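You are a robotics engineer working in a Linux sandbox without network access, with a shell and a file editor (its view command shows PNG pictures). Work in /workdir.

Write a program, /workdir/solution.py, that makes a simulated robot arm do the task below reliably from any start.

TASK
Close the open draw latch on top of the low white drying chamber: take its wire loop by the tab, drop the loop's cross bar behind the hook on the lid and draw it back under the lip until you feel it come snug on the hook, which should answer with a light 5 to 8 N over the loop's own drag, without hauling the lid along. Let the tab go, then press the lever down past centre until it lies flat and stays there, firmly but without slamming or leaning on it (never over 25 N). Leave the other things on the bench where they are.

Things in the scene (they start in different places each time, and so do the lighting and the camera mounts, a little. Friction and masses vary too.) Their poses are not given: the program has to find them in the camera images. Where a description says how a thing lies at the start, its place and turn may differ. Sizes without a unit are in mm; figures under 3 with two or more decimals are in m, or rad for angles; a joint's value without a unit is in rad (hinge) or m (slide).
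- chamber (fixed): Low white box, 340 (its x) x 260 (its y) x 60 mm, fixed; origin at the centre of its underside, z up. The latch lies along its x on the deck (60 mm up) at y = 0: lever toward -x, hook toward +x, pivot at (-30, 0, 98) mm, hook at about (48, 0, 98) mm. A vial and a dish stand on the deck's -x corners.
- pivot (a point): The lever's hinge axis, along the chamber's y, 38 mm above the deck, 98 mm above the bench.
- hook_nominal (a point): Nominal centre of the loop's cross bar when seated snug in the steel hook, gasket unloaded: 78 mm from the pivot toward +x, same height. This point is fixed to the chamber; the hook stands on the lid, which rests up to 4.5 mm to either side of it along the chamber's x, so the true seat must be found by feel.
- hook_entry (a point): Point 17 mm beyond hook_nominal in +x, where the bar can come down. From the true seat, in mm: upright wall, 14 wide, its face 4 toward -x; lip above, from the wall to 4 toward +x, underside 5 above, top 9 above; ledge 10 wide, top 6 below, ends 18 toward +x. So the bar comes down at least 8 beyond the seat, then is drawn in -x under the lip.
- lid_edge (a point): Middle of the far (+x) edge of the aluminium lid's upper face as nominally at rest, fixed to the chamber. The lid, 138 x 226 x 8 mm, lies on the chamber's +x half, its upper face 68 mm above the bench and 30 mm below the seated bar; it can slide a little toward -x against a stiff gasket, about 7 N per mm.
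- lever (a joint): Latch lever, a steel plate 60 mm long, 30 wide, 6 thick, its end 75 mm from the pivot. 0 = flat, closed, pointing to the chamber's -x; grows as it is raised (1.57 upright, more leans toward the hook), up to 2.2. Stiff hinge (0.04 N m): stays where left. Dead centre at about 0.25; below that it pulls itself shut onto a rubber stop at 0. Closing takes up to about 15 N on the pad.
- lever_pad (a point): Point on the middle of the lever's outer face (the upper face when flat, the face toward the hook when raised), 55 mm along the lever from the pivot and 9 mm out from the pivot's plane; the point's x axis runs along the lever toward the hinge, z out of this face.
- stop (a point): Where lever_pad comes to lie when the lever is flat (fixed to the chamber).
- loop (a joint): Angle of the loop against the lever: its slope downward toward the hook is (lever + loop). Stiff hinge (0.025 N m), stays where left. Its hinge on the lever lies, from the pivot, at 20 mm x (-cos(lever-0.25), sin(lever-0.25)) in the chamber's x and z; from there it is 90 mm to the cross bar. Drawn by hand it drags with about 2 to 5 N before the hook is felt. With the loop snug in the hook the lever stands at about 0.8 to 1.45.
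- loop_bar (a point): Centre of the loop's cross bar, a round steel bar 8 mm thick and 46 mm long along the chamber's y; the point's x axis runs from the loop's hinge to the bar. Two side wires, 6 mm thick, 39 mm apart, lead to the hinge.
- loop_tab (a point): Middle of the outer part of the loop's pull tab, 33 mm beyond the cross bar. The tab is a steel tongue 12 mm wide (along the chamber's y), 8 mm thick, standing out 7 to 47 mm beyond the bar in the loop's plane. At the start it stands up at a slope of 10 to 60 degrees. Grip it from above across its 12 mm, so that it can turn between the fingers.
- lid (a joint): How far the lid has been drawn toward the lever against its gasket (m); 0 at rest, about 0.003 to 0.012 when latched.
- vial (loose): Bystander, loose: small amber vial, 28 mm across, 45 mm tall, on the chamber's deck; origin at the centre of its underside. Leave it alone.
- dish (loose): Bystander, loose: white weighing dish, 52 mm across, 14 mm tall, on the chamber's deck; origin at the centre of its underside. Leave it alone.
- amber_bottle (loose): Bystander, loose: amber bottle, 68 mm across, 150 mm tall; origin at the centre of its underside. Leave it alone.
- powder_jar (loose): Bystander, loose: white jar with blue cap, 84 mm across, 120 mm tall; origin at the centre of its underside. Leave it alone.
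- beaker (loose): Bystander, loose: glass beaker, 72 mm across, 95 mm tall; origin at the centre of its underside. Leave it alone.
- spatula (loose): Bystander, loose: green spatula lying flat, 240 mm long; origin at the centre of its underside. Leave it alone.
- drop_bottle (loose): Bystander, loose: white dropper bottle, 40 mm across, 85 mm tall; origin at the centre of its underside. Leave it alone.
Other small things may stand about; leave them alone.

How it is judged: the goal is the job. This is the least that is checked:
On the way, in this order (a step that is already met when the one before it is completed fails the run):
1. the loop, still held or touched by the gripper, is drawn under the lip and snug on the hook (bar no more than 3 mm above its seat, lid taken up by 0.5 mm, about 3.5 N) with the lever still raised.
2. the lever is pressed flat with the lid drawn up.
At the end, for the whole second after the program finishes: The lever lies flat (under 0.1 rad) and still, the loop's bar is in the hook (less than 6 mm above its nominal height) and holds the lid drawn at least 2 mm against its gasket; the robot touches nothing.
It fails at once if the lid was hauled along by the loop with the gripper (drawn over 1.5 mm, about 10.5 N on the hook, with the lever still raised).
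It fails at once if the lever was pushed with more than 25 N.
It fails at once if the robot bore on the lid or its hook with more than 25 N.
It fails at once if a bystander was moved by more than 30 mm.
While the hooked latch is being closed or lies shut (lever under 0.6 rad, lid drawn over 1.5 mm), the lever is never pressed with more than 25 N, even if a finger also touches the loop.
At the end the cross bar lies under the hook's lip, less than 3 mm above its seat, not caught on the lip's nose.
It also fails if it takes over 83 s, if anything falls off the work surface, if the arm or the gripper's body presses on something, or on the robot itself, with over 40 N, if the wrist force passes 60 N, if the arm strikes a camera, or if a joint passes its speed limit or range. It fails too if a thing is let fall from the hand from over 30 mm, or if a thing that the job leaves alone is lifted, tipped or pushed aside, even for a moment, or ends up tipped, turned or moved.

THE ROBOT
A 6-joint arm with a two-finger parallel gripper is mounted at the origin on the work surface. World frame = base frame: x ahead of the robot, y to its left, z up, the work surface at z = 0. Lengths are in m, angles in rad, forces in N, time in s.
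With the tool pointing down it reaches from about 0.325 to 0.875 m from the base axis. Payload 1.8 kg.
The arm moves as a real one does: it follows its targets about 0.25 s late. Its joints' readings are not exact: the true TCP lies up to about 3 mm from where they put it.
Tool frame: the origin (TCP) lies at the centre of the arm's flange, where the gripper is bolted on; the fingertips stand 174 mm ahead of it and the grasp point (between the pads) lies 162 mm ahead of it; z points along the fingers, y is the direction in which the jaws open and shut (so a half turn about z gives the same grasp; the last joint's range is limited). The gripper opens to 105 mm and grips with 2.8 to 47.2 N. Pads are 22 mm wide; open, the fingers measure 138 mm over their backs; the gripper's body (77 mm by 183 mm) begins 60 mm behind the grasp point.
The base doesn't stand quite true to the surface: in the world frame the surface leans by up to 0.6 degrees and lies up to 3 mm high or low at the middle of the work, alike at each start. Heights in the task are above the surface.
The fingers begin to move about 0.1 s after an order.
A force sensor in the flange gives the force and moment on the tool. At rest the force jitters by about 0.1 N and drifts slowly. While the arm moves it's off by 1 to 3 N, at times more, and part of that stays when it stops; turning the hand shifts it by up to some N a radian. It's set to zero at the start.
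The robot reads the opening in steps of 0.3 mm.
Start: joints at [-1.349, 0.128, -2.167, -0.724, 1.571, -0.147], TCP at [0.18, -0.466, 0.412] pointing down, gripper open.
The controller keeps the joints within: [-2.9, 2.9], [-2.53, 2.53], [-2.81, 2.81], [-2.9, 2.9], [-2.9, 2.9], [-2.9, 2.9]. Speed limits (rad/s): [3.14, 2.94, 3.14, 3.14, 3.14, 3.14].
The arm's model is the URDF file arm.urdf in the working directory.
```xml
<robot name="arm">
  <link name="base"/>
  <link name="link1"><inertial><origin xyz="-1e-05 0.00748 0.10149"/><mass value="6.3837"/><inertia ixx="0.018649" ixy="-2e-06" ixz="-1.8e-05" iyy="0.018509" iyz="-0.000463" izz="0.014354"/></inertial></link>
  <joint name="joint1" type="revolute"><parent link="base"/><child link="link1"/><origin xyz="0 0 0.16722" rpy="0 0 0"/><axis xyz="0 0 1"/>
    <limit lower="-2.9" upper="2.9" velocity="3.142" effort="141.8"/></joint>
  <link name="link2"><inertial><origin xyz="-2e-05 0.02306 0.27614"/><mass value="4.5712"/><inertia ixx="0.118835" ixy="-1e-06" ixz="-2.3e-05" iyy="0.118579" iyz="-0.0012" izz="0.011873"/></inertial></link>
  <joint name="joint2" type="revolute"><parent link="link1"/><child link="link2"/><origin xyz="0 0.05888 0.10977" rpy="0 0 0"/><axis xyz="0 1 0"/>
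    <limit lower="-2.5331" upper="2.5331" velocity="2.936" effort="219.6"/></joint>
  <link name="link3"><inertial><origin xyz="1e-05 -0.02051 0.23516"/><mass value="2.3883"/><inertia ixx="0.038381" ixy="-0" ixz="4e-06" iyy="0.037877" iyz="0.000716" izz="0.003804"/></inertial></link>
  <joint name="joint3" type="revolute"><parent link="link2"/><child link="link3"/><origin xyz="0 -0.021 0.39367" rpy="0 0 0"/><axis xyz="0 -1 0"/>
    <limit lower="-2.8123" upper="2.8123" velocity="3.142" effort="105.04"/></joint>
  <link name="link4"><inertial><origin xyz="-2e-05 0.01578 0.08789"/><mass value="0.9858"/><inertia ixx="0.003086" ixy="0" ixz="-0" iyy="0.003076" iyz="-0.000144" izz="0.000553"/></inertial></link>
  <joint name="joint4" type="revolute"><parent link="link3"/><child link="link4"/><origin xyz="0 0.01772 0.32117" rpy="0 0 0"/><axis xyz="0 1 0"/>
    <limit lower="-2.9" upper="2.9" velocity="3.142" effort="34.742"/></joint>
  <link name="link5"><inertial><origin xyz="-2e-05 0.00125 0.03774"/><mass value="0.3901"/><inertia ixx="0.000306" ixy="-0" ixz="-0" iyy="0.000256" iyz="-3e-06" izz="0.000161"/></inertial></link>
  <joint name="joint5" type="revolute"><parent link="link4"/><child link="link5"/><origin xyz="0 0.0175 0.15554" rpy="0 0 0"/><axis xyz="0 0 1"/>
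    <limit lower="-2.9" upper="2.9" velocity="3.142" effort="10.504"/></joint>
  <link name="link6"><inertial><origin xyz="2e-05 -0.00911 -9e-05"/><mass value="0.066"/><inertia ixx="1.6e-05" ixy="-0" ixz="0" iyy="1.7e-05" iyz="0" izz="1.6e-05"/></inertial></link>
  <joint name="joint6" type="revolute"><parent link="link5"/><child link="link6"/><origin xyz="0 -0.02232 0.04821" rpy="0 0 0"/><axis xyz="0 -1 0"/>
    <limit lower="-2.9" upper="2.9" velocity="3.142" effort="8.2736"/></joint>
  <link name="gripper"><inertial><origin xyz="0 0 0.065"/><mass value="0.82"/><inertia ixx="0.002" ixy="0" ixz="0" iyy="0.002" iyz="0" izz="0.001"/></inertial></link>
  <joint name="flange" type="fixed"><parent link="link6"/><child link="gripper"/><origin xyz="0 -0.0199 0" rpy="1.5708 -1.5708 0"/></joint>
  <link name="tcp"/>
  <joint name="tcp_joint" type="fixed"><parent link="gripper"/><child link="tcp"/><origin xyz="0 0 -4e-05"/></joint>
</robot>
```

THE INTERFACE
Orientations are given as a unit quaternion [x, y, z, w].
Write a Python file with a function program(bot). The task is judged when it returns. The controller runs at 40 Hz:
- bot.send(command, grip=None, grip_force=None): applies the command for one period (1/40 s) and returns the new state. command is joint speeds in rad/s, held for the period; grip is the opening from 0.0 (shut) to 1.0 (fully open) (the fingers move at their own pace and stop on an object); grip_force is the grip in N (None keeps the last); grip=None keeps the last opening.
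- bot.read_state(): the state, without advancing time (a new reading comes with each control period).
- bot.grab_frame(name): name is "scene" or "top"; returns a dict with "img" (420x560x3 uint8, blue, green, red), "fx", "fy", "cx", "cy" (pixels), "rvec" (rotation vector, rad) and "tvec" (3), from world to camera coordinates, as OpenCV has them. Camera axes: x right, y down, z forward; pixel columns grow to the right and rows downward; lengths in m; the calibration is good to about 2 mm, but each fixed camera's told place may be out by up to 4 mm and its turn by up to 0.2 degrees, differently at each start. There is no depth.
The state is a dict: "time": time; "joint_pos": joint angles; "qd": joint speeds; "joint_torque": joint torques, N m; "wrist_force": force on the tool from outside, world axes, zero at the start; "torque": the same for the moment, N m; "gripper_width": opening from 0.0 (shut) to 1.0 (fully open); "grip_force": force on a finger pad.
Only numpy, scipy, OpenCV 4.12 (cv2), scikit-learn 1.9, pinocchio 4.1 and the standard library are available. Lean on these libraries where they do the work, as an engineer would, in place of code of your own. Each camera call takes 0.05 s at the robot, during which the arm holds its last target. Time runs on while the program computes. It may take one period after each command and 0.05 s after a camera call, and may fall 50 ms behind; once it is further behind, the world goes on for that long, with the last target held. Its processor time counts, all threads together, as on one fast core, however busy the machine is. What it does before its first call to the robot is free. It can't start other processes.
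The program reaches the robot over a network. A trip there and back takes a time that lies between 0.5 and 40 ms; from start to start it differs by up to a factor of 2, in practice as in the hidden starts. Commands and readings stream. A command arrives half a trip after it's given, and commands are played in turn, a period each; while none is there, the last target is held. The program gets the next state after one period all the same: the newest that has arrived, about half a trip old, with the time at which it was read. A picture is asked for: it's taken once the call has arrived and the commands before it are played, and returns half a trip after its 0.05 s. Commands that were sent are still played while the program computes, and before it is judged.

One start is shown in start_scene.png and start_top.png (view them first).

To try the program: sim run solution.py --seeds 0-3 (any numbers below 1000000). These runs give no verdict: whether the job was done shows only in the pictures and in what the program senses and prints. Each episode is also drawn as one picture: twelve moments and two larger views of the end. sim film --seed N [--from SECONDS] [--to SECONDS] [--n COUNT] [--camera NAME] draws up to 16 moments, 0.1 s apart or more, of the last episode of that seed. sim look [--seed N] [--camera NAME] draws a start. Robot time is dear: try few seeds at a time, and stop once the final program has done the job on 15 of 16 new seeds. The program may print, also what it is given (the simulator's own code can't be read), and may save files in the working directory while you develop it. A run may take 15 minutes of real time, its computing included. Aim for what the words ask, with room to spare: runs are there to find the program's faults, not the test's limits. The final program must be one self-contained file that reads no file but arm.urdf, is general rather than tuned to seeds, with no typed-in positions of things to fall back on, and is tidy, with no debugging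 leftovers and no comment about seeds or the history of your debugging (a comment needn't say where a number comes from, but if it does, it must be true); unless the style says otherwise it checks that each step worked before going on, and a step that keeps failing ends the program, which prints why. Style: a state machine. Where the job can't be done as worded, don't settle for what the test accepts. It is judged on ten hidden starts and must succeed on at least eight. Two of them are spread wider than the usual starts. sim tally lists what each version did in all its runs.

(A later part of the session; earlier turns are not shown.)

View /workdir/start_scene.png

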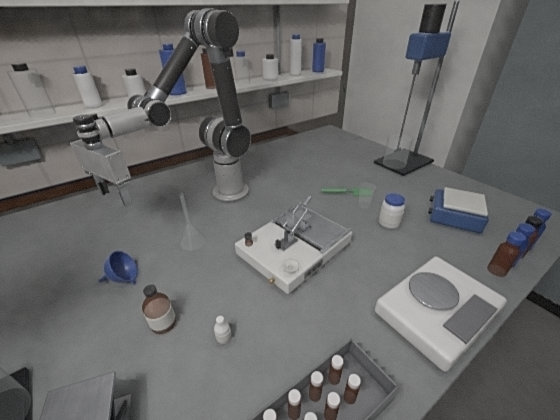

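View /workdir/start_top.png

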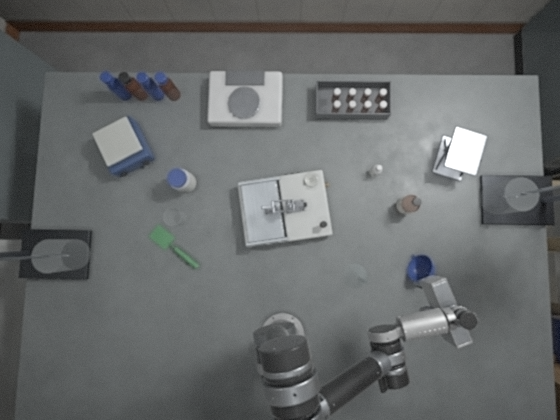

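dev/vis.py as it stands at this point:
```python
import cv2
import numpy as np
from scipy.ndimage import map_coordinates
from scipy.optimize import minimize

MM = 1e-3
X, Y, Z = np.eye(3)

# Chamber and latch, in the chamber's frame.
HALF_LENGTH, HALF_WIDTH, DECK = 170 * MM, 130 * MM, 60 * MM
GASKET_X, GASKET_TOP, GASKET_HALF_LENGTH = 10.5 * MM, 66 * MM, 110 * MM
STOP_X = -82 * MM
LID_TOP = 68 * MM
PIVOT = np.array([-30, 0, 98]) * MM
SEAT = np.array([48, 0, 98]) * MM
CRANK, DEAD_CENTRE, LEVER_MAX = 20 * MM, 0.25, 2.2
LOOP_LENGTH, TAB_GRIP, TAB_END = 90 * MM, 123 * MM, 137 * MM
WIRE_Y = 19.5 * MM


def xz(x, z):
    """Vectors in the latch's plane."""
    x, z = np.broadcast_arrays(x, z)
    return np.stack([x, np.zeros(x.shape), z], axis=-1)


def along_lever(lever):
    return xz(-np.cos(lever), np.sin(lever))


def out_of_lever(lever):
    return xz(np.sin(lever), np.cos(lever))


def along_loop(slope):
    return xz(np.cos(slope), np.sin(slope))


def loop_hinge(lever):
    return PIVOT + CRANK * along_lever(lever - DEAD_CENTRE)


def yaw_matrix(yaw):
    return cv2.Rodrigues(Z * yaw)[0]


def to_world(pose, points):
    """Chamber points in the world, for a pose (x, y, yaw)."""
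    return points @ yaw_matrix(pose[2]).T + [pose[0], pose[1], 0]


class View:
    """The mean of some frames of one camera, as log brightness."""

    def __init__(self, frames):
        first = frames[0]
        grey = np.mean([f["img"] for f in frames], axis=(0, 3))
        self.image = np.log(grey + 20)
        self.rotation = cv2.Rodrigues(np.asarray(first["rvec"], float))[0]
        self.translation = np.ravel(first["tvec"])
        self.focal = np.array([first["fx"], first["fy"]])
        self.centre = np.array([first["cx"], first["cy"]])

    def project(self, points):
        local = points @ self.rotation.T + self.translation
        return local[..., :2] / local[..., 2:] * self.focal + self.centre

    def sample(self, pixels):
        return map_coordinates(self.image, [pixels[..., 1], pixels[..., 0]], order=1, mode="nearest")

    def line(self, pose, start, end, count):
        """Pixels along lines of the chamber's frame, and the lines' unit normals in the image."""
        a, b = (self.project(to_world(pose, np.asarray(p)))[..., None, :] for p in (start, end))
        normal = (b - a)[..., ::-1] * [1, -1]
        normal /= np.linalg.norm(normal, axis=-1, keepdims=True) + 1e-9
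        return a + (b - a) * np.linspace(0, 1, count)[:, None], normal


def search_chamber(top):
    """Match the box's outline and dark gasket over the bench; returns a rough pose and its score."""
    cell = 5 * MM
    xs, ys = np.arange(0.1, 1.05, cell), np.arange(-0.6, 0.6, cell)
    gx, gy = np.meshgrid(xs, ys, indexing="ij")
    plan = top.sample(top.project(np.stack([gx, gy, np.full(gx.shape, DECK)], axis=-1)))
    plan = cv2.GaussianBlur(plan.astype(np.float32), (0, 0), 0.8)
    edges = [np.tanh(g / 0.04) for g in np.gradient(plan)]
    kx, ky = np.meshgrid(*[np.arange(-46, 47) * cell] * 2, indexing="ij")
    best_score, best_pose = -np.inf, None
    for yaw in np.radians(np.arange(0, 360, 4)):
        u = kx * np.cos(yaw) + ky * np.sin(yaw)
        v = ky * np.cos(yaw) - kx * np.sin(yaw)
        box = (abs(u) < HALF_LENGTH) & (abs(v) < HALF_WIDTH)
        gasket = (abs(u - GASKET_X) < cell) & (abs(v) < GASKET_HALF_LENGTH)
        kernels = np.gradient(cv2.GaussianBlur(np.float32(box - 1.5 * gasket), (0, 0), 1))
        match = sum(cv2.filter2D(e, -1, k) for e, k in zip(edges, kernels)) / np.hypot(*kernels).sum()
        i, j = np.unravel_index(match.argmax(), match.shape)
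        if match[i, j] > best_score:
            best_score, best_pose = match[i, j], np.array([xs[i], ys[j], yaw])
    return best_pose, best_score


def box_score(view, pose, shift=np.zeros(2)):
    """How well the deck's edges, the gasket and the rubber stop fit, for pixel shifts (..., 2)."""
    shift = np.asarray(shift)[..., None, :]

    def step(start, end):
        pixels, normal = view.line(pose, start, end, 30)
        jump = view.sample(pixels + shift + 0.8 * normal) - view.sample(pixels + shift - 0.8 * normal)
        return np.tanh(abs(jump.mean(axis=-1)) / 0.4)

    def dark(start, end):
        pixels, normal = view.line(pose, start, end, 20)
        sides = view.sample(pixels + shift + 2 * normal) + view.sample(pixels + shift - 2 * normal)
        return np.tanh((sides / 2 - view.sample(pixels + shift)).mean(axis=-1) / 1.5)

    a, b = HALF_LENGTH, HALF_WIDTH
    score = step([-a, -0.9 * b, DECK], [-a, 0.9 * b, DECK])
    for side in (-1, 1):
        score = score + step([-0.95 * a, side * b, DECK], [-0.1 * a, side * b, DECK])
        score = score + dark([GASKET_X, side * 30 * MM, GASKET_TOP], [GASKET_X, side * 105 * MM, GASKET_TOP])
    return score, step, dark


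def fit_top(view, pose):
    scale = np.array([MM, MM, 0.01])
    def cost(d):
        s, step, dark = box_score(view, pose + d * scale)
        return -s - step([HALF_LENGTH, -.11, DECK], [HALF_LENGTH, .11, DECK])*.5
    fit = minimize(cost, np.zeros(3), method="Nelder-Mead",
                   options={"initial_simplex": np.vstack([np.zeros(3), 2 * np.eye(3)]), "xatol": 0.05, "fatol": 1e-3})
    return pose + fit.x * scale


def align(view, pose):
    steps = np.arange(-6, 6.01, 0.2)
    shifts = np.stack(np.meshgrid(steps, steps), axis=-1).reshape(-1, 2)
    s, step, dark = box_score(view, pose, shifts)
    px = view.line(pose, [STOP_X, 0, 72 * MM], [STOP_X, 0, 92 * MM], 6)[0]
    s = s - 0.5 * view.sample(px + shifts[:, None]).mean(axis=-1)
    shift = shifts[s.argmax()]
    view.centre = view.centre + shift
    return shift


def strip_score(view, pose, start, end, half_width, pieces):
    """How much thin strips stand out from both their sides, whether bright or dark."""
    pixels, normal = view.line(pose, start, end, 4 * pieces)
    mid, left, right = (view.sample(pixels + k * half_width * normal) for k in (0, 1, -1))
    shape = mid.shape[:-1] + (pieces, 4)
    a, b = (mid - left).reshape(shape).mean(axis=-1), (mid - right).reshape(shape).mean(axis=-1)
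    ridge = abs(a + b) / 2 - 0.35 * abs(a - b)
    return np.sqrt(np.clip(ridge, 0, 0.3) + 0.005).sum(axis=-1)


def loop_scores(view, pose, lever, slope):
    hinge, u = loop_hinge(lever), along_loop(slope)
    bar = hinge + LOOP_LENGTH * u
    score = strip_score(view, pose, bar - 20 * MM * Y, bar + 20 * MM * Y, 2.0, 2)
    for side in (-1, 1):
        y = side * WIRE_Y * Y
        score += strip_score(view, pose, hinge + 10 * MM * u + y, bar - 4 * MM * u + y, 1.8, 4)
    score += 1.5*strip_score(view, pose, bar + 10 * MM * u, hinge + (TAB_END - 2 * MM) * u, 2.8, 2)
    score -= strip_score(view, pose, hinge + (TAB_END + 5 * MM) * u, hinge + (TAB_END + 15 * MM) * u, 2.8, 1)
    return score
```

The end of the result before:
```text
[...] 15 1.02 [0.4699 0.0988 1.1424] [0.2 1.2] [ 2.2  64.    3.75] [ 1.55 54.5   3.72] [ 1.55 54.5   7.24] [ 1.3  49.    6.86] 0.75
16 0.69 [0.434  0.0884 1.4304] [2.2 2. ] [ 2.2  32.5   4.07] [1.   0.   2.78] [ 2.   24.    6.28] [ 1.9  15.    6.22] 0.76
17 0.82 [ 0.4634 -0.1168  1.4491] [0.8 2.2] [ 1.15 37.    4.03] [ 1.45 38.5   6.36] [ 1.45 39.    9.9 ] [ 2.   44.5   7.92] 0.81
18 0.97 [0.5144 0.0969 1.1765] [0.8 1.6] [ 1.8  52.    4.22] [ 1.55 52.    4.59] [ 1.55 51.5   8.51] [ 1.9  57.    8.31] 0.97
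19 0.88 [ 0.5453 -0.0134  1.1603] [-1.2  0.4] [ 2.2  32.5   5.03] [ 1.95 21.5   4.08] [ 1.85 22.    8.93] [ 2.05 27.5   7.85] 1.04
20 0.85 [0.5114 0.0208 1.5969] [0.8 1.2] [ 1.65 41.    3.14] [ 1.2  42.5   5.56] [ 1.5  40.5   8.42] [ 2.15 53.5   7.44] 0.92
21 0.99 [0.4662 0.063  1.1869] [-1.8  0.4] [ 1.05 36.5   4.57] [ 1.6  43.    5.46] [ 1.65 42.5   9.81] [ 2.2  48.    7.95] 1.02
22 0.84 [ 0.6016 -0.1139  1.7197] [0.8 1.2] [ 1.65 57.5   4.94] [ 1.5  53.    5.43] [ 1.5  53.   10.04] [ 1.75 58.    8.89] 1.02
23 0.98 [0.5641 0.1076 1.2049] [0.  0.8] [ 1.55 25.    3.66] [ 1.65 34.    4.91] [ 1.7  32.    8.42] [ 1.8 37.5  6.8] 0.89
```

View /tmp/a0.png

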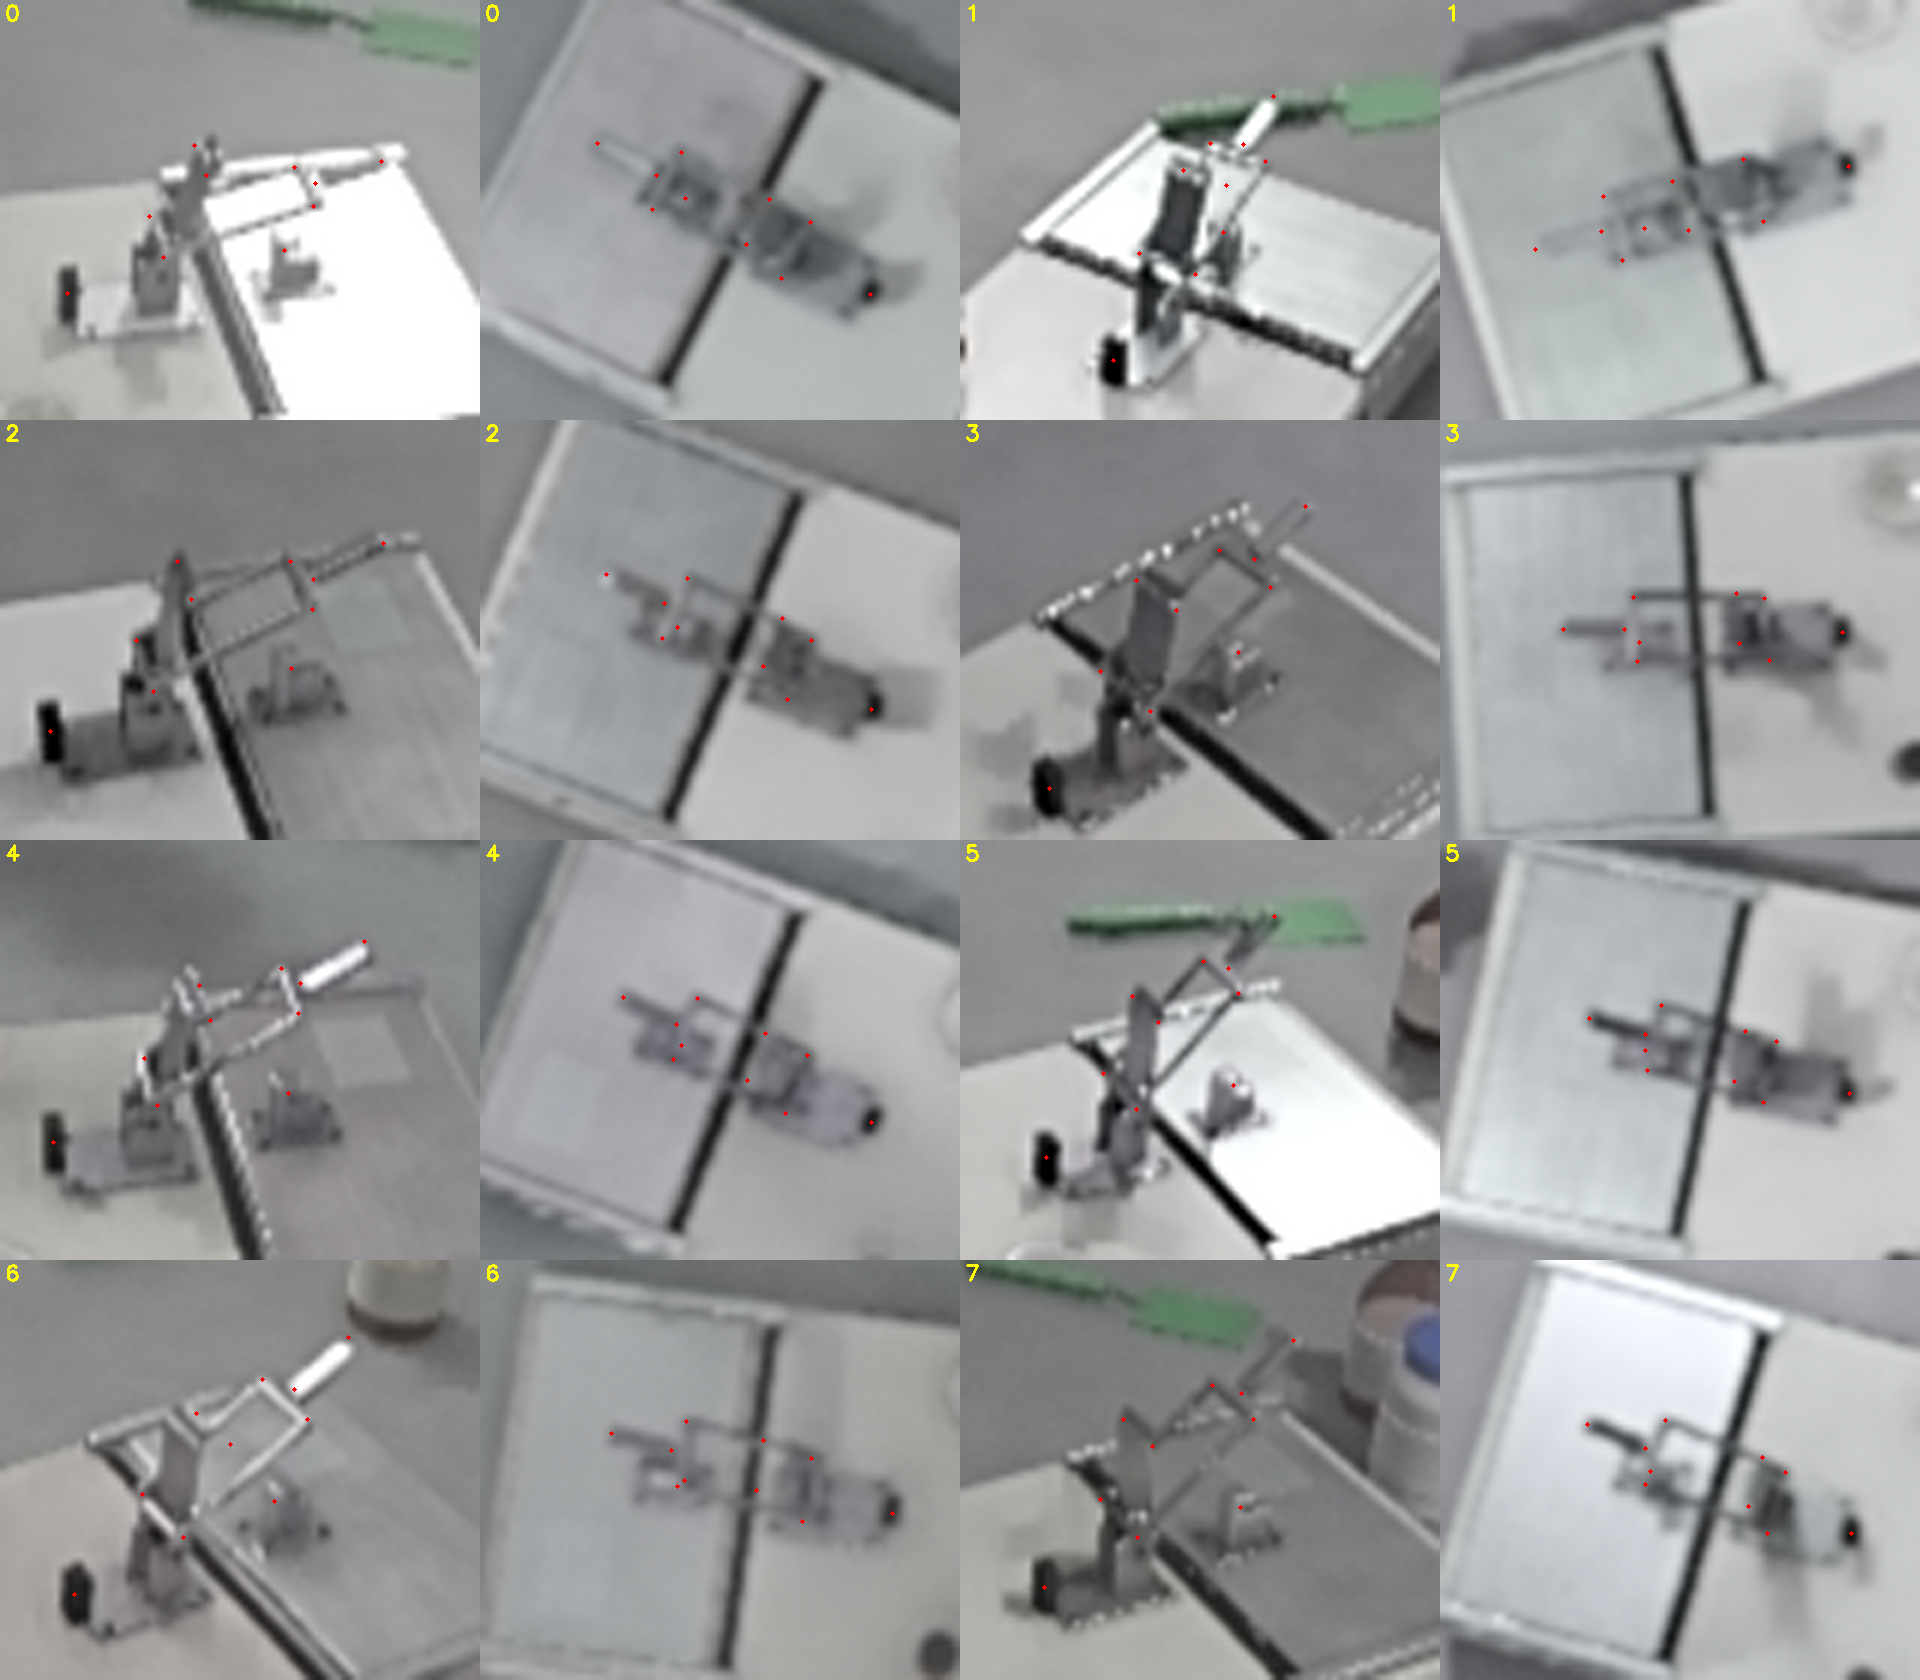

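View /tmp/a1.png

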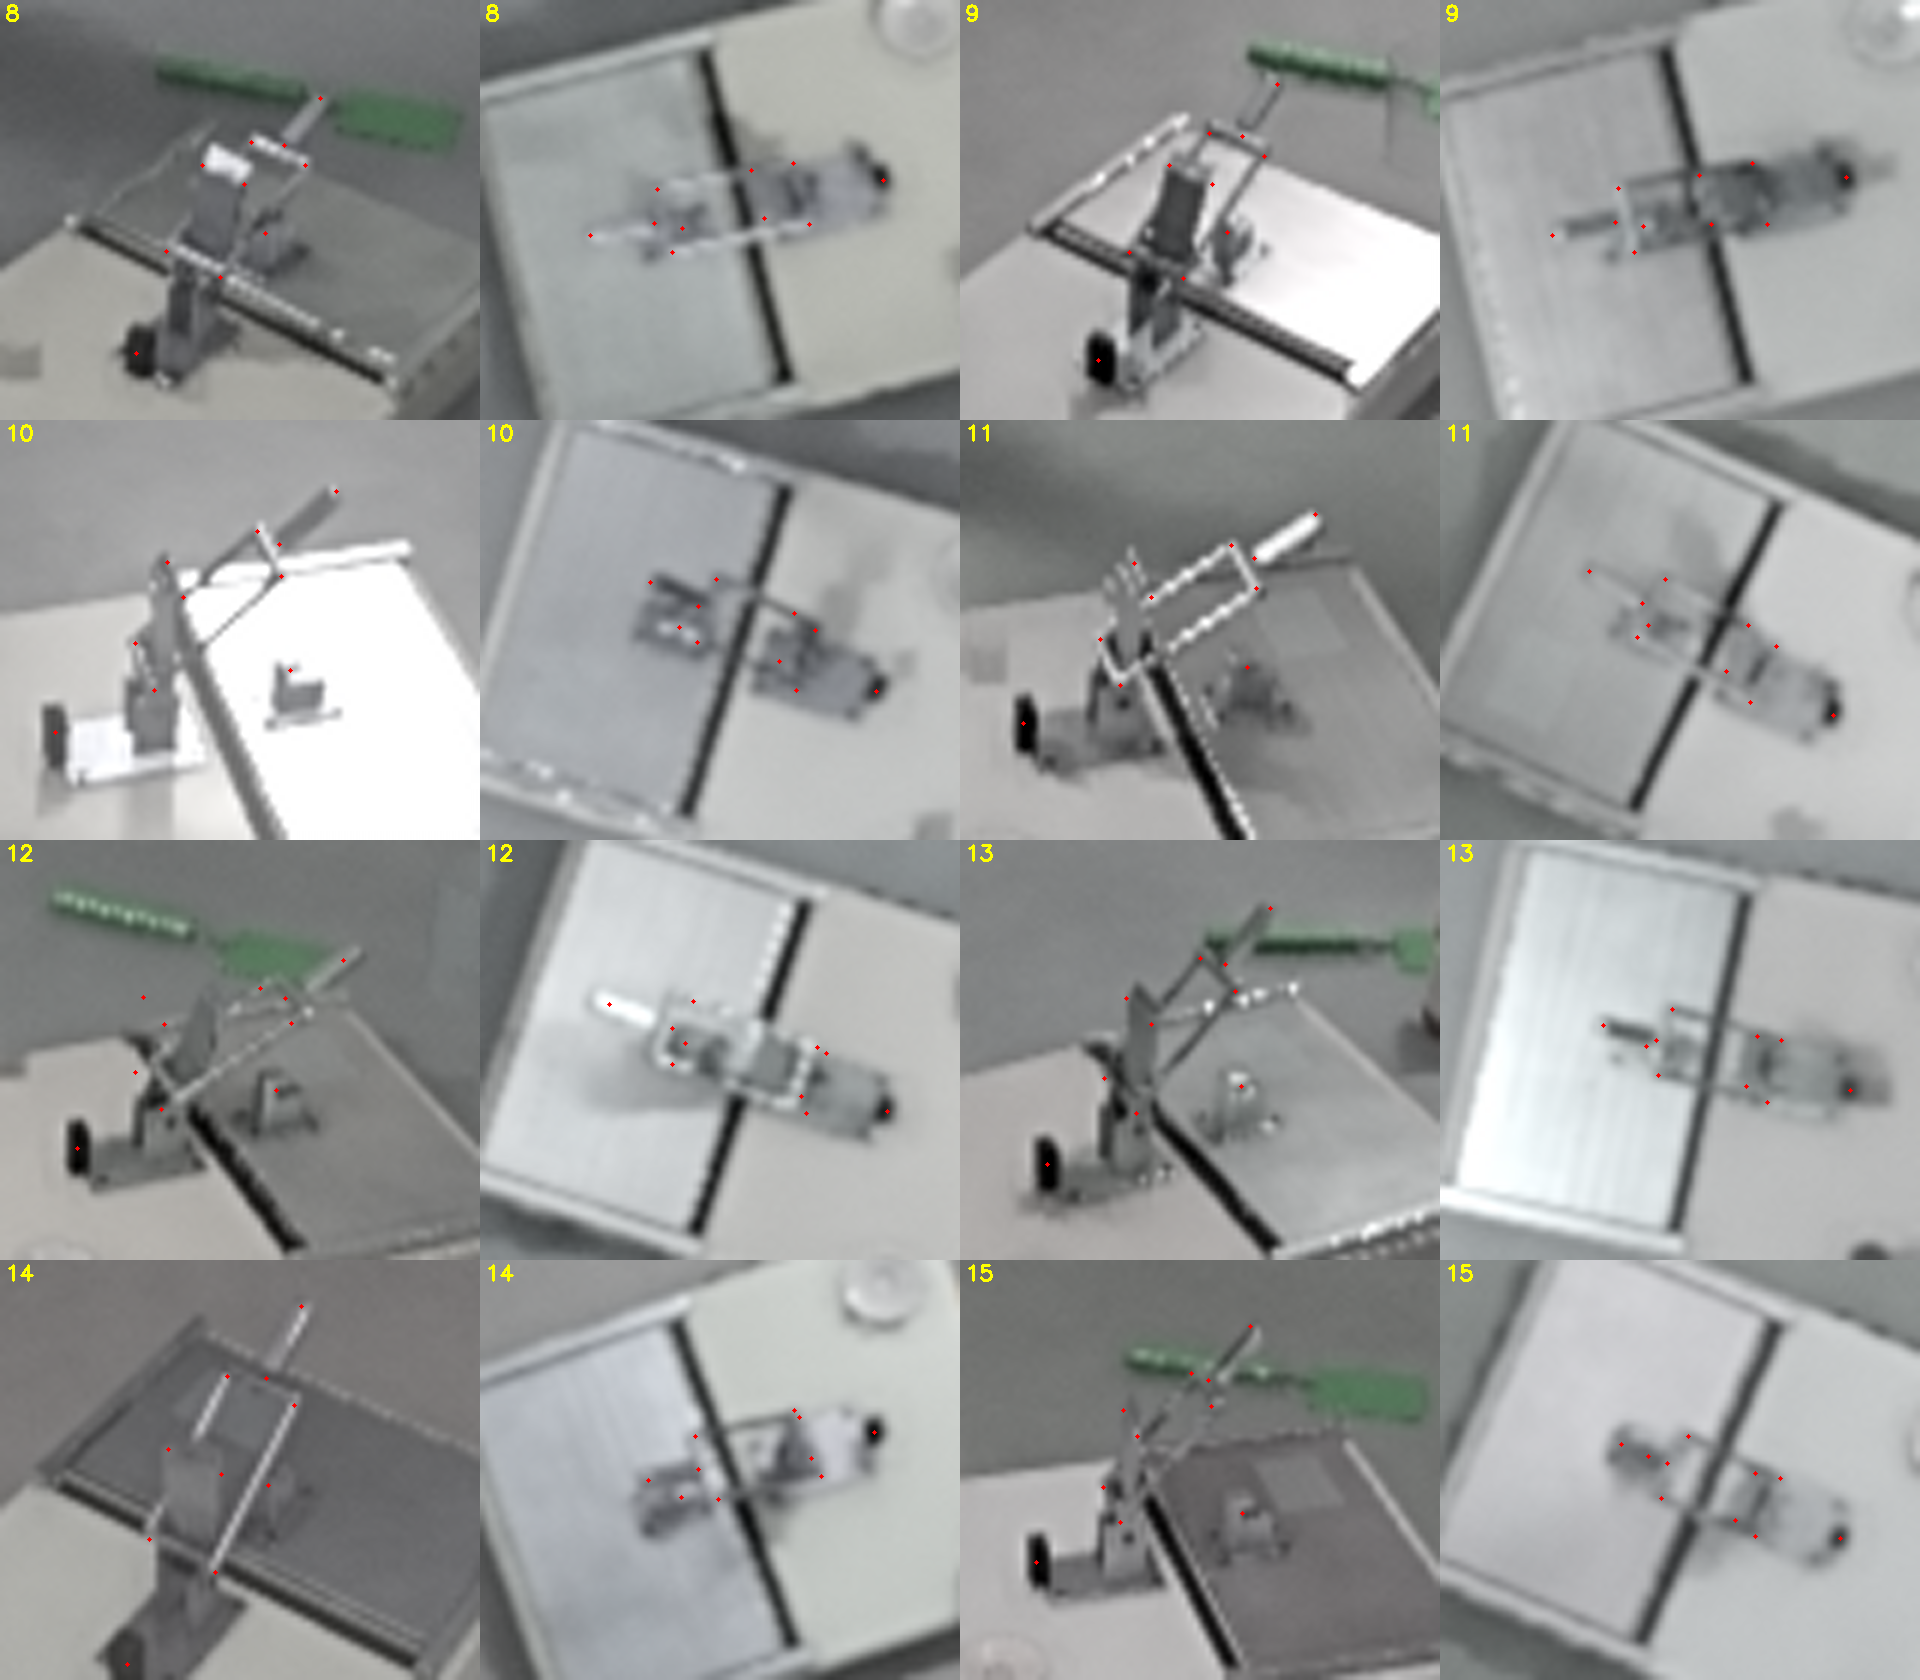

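```bash
cd /workdir; python3 - <<'E'
s=open('dev/vis.py').read()
i=s.index('def loop_scores')
s=s[:i]+'''def edge_score(view, pose, start, end, pieces):
    """How much the brightness steps across lines, either way."""
    pixels, normal = view.line(pose, start, end, 4 * pieces)
    jump = view.sample(pixels + 0.8 * normal) - view.sample(pixels - 0.8 * normal)
    jump = jump.reshape(jump.shape[:-1] + (pieces, 4)).mean(axis=-1)
    return np.sqrt(np.clip(abs(jump), 0, 0.3) + 0.005).sum(axis=-1)


def loop_scores(view, pose, lever, slope):
    hinge, u = loop_hinge(lever), along_loop(slope)
    bar, tip = hinge + LOOP_LENGTH * u, hinge + TAB_END * u
    score = 1.3 * strip_score(view, pose, bar - WIRE_Y * Y, bar + WIRE_Y * Y, 1.8, 2)
    score += 0.5 * strip_score(view, pose, hinge - WIRE_Y * Y, hinge + WIRE_Y * Y, 1.8, 2)
    score += 1.5 * strip_score(view, pose, bar + 10 * MM * u, tip - 2 * MM * u, 2.8, 2)
    score += 2.0 * edge_score(view, pose, tip - 4 * MM * Y, tip + 4 * MM * Y, 1)
    score -= strip_score(view, pose, tip + 5 * MM * u, tip + 15 * MM * u, 2.8, 1)
    plate, v = PIVOT + 6 * MM * out_of_lever(lever), along_lever(lever)
    for side in (-Y, Y):
        score += strip_score(view, pose, hinge + 10 * MM * u + WIRE_Y * side, bar - 4 * MM * u + WIRE_Y * side, 1.8, 4)
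        score += 0.4 * edge_score(view, pose, plate + 35 * MM * v + 15 * MM * side, plate + 72 * MM * v + 15 * MM * side, 2)
    return score - 0.25 * ((lever - 1.75) / 0.3) ** 2
'''
open('dev/vis.py','w').write(s)
E
python3 dev/v2.py
```

View /tmp/a2.png

```text
0 1.04 [0.5366 0.043  1.1145] [0.  0.2] [ 1.65 71.    4.37] [ 1.85 17.    7.61] [ 1.85 17.   10.45] [ 1.85 22.5   8.18] 1.04
1 0.94 [0.4779 0.1024 1.8983] [0.  2.4] [ 1.8  67.5   4.44] [ 1.95 22.    5.68] [ 1.95 22.    9.2 ] [ 1.85 16.5   8.7 ] 0.95
2 0.98 [ 0.5729 -0.0815  1.1844] [-0.6 -0.2] [ 2.05 32.5   4.91] [ 1.7 24.5  6.1] [ 1.75 24.   10.45] [ 2.05 29.    8.8 ] 1.01
3 0.76 [ 0.5844 -0.0781  1.6541] [1.  0.8] [ 2.1  30.5   6.57] [ 1.75 25.    5.4 ] [ 1.75 24.5  11.51] [ 2.05 29.5   9.85] 1.13
4 0.97 [ 0.5578 -0.0747  1.1752] [-0.2  0.2] [ 2.1  36.5   6.16] [ 1.8  34.5   7.41] [ 1.85 34.5  12.55] [ 1.8 28.5 11.1] 1.1
5 0.89 [0.5371 0.1382 1.3693] [-0.2  0.6] [ 1.65 47.    6.16] [ 1.6  47.5   7.81] [ 1.6  46.   13.84] [ 1.95 51.5  12.33] 0.97
6 0.84 [0.6304 0.0596 1.4581] [-0.6  0.6] [ 1.9  37.5   4.63] [ 1.65 37.    6.76] [ 1.8 36.5 11. ] [ 2.15 42.    9.38] 0.99
7 0.96 [0.593  0.1434 1.316 ] [1.  0.8] [ 1.75 46.    7.25] [ 1.5  40.5   5.38] [ 1.5  41.   12.23] [ 1.75 46.5  11.12] 0.75
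8 0.92 [0.5001 0.1049 1.8458] [0.8 2.8] [ 1.6  15.5   5.03] [ 1.9  25.    6.43] [ 1.8  25.   10.86] [ 1.65 19.5   9.18] 0.84
9 0.82 [0.4884 0.0595 1.8379] [-1.6  0.2] [ 1.6  29.5   5.45] [ 2.   32.    6.26] [ 2.   32.   11.48] [ 2.   26.5  10.16] 0.83
10 0.96 [ 0.5802 -0.0762  1.2409] [1.  1.4] [ 1.75 47.    5.89] [ 1.45 43.    6.95] [ 1.75 45.   12.13] [ 2.   50.5  10.16] 0.73
11 1.04 [0.6037 0.0477 1.1268] [-0.4  2. ] [ 1.9  38.    4.31] [ 1.6  37.5   8.87] [ 1.6  37.   12.14] [ 2.   42.5   9.32] 0.71
12 0.94 [0.5476 0.1521 1.2696] [-0.4  2.8] [ 1.85 32.5   5.39] [ 1.75 32.5   4.55] [ 1.85 33.    9.89] [ 1.75 27.5   8.57] 0.74
13 0.82 [0.4992 0.1061 1.3495] [-1.4  1. ] [ 1.8  53.    5.94] [ 1.6  48.5   6.36] [ 1.6  49.   11.55] [ 1.95 54.5  10.52] 0.8
14 0.94 [ 0.6213 -0.0789  1.9199] [-0.4  1.2] [ 1.7  43.    5.35] [ 1.7  40.    6.47] [ 1.65 41.5  11.45] [ 1.95 47.   10.13] 0.74
15 1.02 [0.4699 0.0988 1.1424] [0.2 1.2] [ 1.75 55.5   5.19] [ 1.55 54.5   4.89] [ 1.75 56.    9.73] [ 1.55 50.5   9.28] 0.67
16 0.69 [0.434  0.0884 1.4304] [2.2 2. ] [ 1.8  14.    6.04] [ 1.8  17.5   4.31] [ 1.8  17.5  10.27] [ 1.9  23.5   9.85] 0.74
17 0.82 [ 0.4634 -0.1168  1.4491] [0.8 2.2] [ 1.6  43.    5.44] [ 1.55 39.    8.34] [ 1.55 39.   13.01] [ 2.   44.5  10.29] 0.98
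18 0.97 [0.5144 0.0969 1.1765] [0.8 1.6] [ 1.8  52.    6.03] [ 1.85 56.    6.95] [ 1.85 55.5  12.33] [ 1.5  50.   10.47] 0.71
19 0.88 [ 0.5453 -0.0134  1.1603] [-1.2  0.4] [ 1.8  19.5   7.06] [ 1.85 20.5   5.92] [ 1.85 20.5  12.9 ] [ 1.9  26.   10.64] 0.81
20 0.85 [0.5114 0.0208 1.5969] [0.8 1.2] [ 1.75 43.    4.56] [ 1.65 43.5   7.69] [ 1.7  43.   11.99] [ 1.55 37.5   9.96] 0.7
21 0.99 [0.4662 0.063  1.1869] [-1.8  0.4] [ 1.8  44.    6.49] [ 1.55 42.    7.36] [ 1.7  43.5  13.69] [ 1.75 49.   11.42] 0.69
22 0.84 [ 0.6016 -0.1139  1.7197] [0.8 1.2] [ 1.7  52.5   6.58] [ 1.5 54.   6.9] [ 1.5  54.   12.93] [ 1.9  59.   10.68] 0.78
23 0.98 [0.5641 0.1076 1.2049] [0.  0.8] [ 1.65 28.5   5.46] [ 1.85 32.5   6.09] [ 1.75 32.   11.39] [ 1.8  37.5   9.67] 0.71
```

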